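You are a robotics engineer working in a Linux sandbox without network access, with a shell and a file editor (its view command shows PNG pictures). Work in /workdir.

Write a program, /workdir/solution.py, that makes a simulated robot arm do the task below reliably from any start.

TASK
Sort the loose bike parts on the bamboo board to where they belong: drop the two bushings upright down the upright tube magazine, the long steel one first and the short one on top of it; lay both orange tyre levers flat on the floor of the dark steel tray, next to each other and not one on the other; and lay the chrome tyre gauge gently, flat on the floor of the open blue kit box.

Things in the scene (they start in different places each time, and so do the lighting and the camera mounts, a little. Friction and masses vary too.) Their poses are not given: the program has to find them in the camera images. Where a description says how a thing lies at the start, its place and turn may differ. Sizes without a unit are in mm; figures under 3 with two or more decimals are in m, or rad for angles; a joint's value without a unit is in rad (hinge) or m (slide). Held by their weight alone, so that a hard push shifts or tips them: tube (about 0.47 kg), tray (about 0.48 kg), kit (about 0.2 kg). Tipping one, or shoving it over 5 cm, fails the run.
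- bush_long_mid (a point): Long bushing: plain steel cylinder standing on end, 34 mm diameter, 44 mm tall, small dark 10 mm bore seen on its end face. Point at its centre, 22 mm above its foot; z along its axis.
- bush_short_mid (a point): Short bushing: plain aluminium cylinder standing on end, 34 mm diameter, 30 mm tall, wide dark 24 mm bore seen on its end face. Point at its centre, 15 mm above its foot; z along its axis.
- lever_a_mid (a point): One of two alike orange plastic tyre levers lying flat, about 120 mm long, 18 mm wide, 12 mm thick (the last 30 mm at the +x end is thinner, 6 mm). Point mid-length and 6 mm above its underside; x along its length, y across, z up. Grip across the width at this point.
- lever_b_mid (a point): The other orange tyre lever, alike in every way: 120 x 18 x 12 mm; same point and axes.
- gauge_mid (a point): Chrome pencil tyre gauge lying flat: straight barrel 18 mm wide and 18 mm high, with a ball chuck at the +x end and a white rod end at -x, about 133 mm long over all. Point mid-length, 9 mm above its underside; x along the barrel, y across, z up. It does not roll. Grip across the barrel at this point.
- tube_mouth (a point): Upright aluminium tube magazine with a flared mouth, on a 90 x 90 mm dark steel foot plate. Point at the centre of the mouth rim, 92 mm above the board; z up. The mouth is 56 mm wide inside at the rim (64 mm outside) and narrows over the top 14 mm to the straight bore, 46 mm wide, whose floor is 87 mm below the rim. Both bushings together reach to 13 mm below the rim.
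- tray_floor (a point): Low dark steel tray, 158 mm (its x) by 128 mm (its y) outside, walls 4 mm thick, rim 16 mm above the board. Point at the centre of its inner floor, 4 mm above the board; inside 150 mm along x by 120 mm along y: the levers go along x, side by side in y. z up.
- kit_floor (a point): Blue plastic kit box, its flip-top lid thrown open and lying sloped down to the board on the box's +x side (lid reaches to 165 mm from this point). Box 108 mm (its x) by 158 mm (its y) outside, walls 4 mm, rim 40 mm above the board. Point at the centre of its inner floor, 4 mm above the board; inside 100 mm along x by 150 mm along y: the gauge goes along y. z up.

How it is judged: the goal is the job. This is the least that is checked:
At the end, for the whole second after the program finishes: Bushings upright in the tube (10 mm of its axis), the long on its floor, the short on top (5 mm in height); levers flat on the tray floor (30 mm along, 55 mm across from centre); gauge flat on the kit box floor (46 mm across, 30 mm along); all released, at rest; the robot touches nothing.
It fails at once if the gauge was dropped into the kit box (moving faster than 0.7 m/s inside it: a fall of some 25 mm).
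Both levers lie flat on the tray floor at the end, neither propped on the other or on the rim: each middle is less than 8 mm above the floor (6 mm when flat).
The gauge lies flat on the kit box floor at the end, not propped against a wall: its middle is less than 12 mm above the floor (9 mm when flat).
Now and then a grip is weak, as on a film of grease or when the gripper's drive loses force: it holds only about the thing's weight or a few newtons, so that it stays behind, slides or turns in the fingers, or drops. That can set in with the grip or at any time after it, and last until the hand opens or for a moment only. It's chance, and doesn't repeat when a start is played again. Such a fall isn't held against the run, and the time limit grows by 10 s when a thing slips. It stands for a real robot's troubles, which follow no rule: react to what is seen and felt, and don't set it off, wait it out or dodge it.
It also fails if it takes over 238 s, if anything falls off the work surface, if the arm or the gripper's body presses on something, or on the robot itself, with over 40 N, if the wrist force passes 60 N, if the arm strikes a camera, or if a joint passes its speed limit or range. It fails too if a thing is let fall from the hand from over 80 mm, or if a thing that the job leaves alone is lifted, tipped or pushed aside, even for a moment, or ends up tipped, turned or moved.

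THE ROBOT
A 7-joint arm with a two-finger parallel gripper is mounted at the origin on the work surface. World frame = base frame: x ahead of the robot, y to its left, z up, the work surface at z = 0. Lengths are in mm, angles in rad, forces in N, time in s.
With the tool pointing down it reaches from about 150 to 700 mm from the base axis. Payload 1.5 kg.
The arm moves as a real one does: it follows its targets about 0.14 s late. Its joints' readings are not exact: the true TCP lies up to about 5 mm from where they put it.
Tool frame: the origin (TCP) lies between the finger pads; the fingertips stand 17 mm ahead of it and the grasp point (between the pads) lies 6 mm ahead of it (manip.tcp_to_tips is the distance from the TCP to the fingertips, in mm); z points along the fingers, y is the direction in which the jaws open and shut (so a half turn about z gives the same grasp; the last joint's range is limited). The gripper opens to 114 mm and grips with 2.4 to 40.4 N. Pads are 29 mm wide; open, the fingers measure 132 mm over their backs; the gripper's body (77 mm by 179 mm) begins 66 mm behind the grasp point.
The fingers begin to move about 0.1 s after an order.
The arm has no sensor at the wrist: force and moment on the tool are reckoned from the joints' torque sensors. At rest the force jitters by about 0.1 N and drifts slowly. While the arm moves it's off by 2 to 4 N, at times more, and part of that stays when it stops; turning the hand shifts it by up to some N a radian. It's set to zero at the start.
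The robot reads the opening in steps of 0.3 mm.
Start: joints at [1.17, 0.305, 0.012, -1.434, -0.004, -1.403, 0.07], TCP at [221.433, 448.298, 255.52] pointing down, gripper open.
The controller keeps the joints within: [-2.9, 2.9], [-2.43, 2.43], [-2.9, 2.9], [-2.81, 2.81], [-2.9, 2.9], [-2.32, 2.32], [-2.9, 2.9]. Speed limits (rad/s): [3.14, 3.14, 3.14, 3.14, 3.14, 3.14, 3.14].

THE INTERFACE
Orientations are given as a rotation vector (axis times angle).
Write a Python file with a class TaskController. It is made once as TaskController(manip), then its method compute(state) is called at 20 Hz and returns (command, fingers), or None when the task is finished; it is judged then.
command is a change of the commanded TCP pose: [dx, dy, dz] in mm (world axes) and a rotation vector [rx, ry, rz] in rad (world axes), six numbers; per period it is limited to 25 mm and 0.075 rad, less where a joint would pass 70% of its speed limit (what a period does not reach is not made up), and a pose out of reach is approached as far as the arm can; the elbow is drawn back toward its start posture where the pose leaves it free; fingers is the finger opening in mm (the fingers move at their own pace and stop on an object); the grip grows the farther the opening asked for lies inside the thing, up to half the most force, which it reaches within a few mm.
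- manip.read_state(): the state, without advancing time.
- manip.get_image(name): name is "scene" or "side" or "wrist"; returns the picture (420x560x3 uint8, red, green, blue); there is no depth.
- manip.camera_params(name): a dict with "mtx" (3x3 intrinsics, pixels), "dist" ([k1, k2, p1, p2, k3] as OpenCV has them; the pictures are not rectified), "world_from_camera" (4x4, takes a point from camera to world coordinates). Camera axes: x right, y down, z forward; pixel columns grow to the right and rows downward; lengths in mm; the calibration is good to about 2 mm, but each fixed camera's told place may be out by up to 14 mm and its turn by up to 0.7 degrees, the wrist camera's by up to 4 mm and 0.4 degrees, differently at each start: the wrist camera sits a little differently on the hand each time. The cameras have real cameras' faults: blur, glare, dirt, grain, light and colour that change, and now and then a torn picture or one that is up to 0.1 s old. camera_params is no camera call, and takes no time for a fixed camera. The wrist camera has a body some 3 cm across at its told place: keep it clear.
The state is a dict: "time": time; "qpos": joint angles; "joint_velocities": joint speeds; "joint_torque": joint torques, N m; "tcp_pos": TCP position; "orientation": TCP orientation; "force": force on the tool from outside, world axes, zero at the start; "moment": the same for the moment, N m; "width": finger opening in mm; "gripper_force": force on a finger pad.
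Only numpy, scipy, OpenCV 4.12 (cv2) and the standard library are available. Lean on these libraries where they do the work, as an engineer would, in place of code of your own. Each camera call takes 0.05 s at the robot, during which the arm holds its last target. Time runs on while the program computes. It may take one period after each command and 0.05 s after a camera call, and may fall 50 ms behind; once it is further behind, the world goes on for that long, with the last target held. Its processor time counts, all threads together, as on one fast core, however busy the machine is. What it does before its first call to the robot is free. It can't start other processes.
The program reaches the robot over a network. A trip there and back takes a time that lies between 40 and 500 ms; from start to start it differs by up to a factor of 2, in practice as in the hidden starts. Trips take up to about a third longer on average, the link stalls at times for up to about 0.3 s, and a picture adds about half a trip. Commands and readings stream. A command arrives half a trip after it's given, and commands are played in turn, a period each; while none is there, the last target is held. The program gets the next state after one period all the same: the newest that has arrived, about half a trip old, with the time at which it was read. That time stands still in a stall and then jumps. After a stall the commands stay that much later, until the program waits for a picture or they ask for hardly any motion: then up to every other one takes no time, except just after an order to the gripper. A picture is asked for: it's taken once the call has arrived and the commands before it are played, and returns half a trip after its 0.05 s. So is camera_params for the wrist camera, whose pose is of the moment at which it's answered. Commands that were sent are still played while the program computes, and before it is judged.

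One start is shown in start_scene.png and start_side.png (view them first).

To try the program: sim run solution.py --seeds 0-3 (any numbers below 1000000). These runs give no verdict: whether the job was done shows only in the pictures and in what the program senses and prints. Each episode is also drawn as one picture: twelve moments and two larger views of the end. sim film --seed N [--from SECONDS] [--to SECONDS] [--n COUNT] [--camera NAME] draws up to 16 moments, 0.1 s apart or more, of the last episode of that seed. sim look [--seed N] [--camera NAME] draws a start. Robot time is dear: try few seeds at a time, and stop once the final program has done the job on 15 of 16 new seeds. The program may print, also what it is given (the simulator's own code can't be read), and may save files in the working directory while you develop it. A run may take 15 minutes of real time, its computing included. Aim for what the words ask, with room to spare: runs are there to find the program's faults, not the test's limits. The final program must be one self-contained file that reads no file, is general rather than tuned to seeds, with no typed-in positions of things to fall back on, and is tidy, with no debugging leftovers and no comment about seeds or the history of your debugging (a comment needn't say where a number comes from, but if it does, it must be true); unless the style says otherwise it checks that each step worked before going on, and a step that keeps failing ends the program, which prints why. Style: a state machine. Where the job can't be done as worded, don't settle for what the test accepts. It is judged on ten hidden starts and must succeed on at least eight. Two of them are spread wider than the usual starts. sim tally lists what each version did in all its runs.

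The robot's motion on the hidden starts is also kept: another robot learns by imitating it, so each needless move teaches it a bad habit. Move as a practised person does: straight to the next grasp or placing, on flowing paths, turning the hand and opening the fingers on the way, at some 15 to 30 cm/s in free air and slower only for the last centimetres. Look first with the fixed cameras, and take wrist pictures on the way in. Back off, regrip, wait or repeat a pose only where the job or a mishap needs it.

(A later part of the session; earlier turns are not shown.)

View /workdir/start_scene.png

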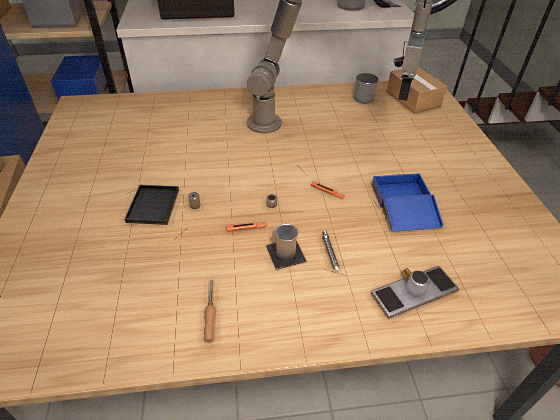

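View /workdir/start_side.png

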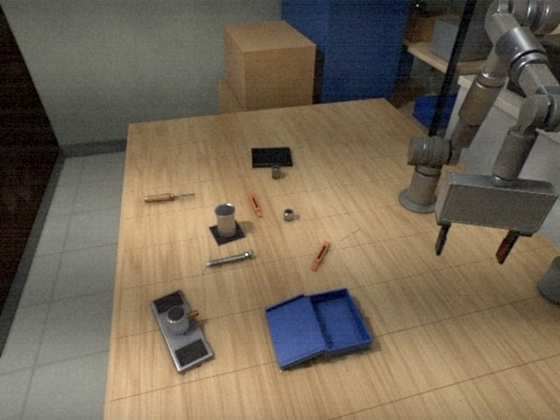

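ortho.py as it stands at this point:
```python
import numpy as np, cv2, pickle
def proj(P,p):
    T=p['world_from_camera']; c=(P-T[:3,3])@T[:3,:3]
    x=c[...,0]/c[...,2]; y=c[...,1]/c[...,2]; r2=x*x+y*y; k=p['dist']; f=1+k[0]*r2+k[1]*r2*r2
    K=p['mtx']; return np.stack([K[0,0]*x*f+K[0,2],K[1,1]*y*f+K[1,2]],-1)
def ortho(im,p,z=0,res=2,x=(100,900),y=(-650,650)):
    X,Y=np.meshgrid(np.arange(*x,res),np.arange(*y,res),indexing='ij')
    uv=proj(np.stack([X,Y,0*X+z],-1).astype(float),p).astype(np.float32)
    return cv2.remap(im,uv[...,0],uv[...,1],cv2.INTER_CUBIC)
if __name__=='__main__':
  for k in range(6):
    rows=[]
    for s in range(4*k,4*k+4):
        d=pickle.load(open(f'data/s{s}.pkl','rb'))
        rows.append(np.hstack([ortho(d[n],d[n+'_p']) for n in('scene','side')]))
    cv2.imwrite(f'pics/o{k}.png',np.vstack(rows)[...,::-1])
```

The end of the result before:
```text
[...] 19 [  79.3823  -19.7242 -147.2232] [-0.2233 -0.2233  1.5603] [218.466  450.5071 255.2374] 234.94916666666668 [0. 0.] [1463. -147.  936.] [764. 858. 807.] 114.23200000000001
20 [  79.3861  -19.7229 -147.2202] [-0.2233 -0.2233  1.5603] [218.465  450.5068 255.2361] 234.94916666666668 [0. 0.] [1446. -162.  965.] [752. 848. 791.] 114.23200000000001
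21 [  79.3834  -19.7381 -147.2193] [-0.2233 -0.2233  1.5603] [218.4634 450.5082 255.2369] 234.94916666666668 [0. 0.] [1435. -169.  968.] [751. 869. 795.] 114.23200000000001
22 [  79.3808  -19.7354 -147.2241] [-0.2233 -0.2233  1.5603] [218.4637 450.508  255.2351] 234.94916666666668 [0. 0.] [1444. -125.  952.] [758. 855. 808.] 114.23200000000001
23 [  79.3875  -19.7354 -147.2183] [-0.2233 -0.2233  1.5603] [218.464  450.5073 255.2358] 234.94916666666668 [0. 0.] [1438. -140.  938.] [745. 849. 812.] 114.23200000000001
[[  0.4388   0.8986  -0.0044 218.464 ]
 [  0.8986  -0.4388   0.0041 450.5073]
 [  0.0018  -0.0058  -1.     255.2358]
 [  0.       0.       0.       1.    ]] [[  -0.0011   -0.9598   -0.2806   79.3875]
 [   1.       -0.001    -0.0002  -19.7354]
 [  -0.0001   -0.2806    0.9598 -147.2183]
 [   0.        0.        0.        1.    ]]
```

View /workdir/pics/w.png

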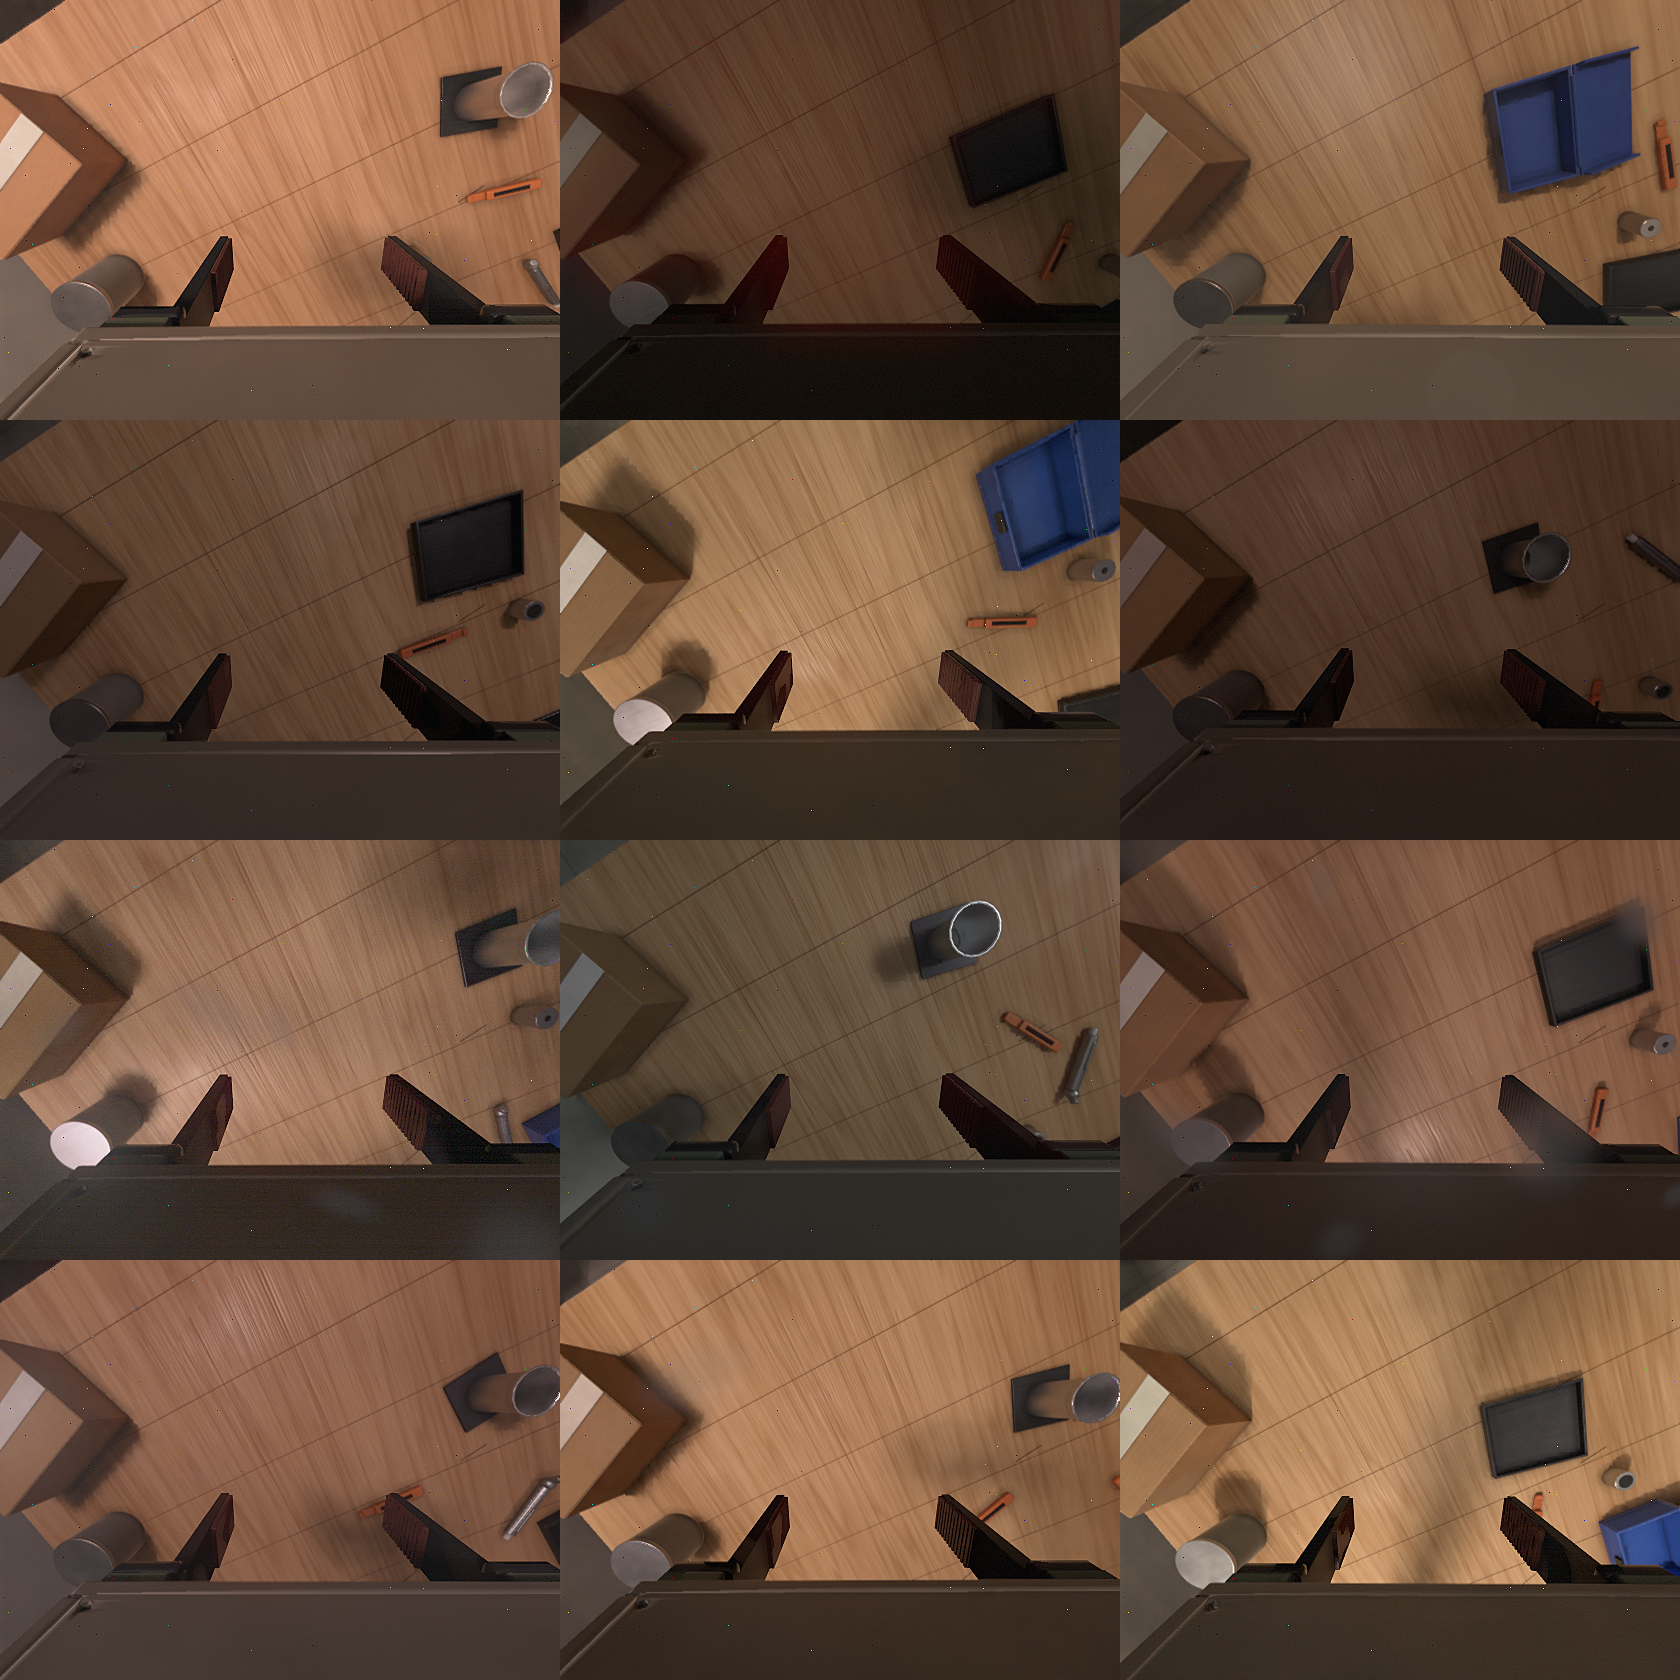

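```bash
cd /workdir; cat > f.py <<'E'
import numpy as np, cv2, pickle,sys
from ortho import *
def feats(im,p):
    L=np.log(cv2.GaussianBlur(im.astype(np.float32),(0,0),0.7)+6)
    F=np.dstack([L[...,0]-L[...,2],L[...,0]-L[...,1],L.mean(2)])
    a=np.linspace(-1.3,1.3,30); P=np.vstack([np.c_[r*np.cos(a*s),r*np.sin(a*s),0*a] for r,s in((780,1),(250,-1))])
    valid=cv2.fillPoly(np.zeros(im.shape[:2],np.uint8),[proj(P,p).astype(np.int32)],1)>0
    bg=np.median(F[valid],0)
    for tol in(1.6,1):
        m=(valid&(np.abs(F-bg)<np.array([.13,.07,.35])*tol).all(2)).astype(np.float32)
        bg=(cv2.GaussianBlur(F*m[...,None],(0,0),14)+1e-3*bg)/(cv2.GaussianBlur(m,(0,0),14)[...,None]+1e-3)
    return (F-bg).astype(np.float32)
rows=[]
for s in map(int,sys.argv[1:]):
    d=pickle.load(open(f'data/s{s}.pkl','rb')); r=[]
    for n in('scene','side'):
        F=ortho(feats(d[n],d[n+'_p']),d[n+'_p'],x=(200,850))
        r.append(np.clip(np.dstack([F[...,1]/.4,-F[...,0]/.7,np.abs(F[...,2])/1.2])*255,0,255).astype(np.uint8))
    rows.append(np.hstack(r))
cv2.imwrite('pics/f.png',np.vstack(rows)[...,::-1])
E
python3 f.py 1 3 4 5 11 15
```

View /workdir/pics/f.png

View /workdir/pics/o4.png

View /workdir/pics/o5.png

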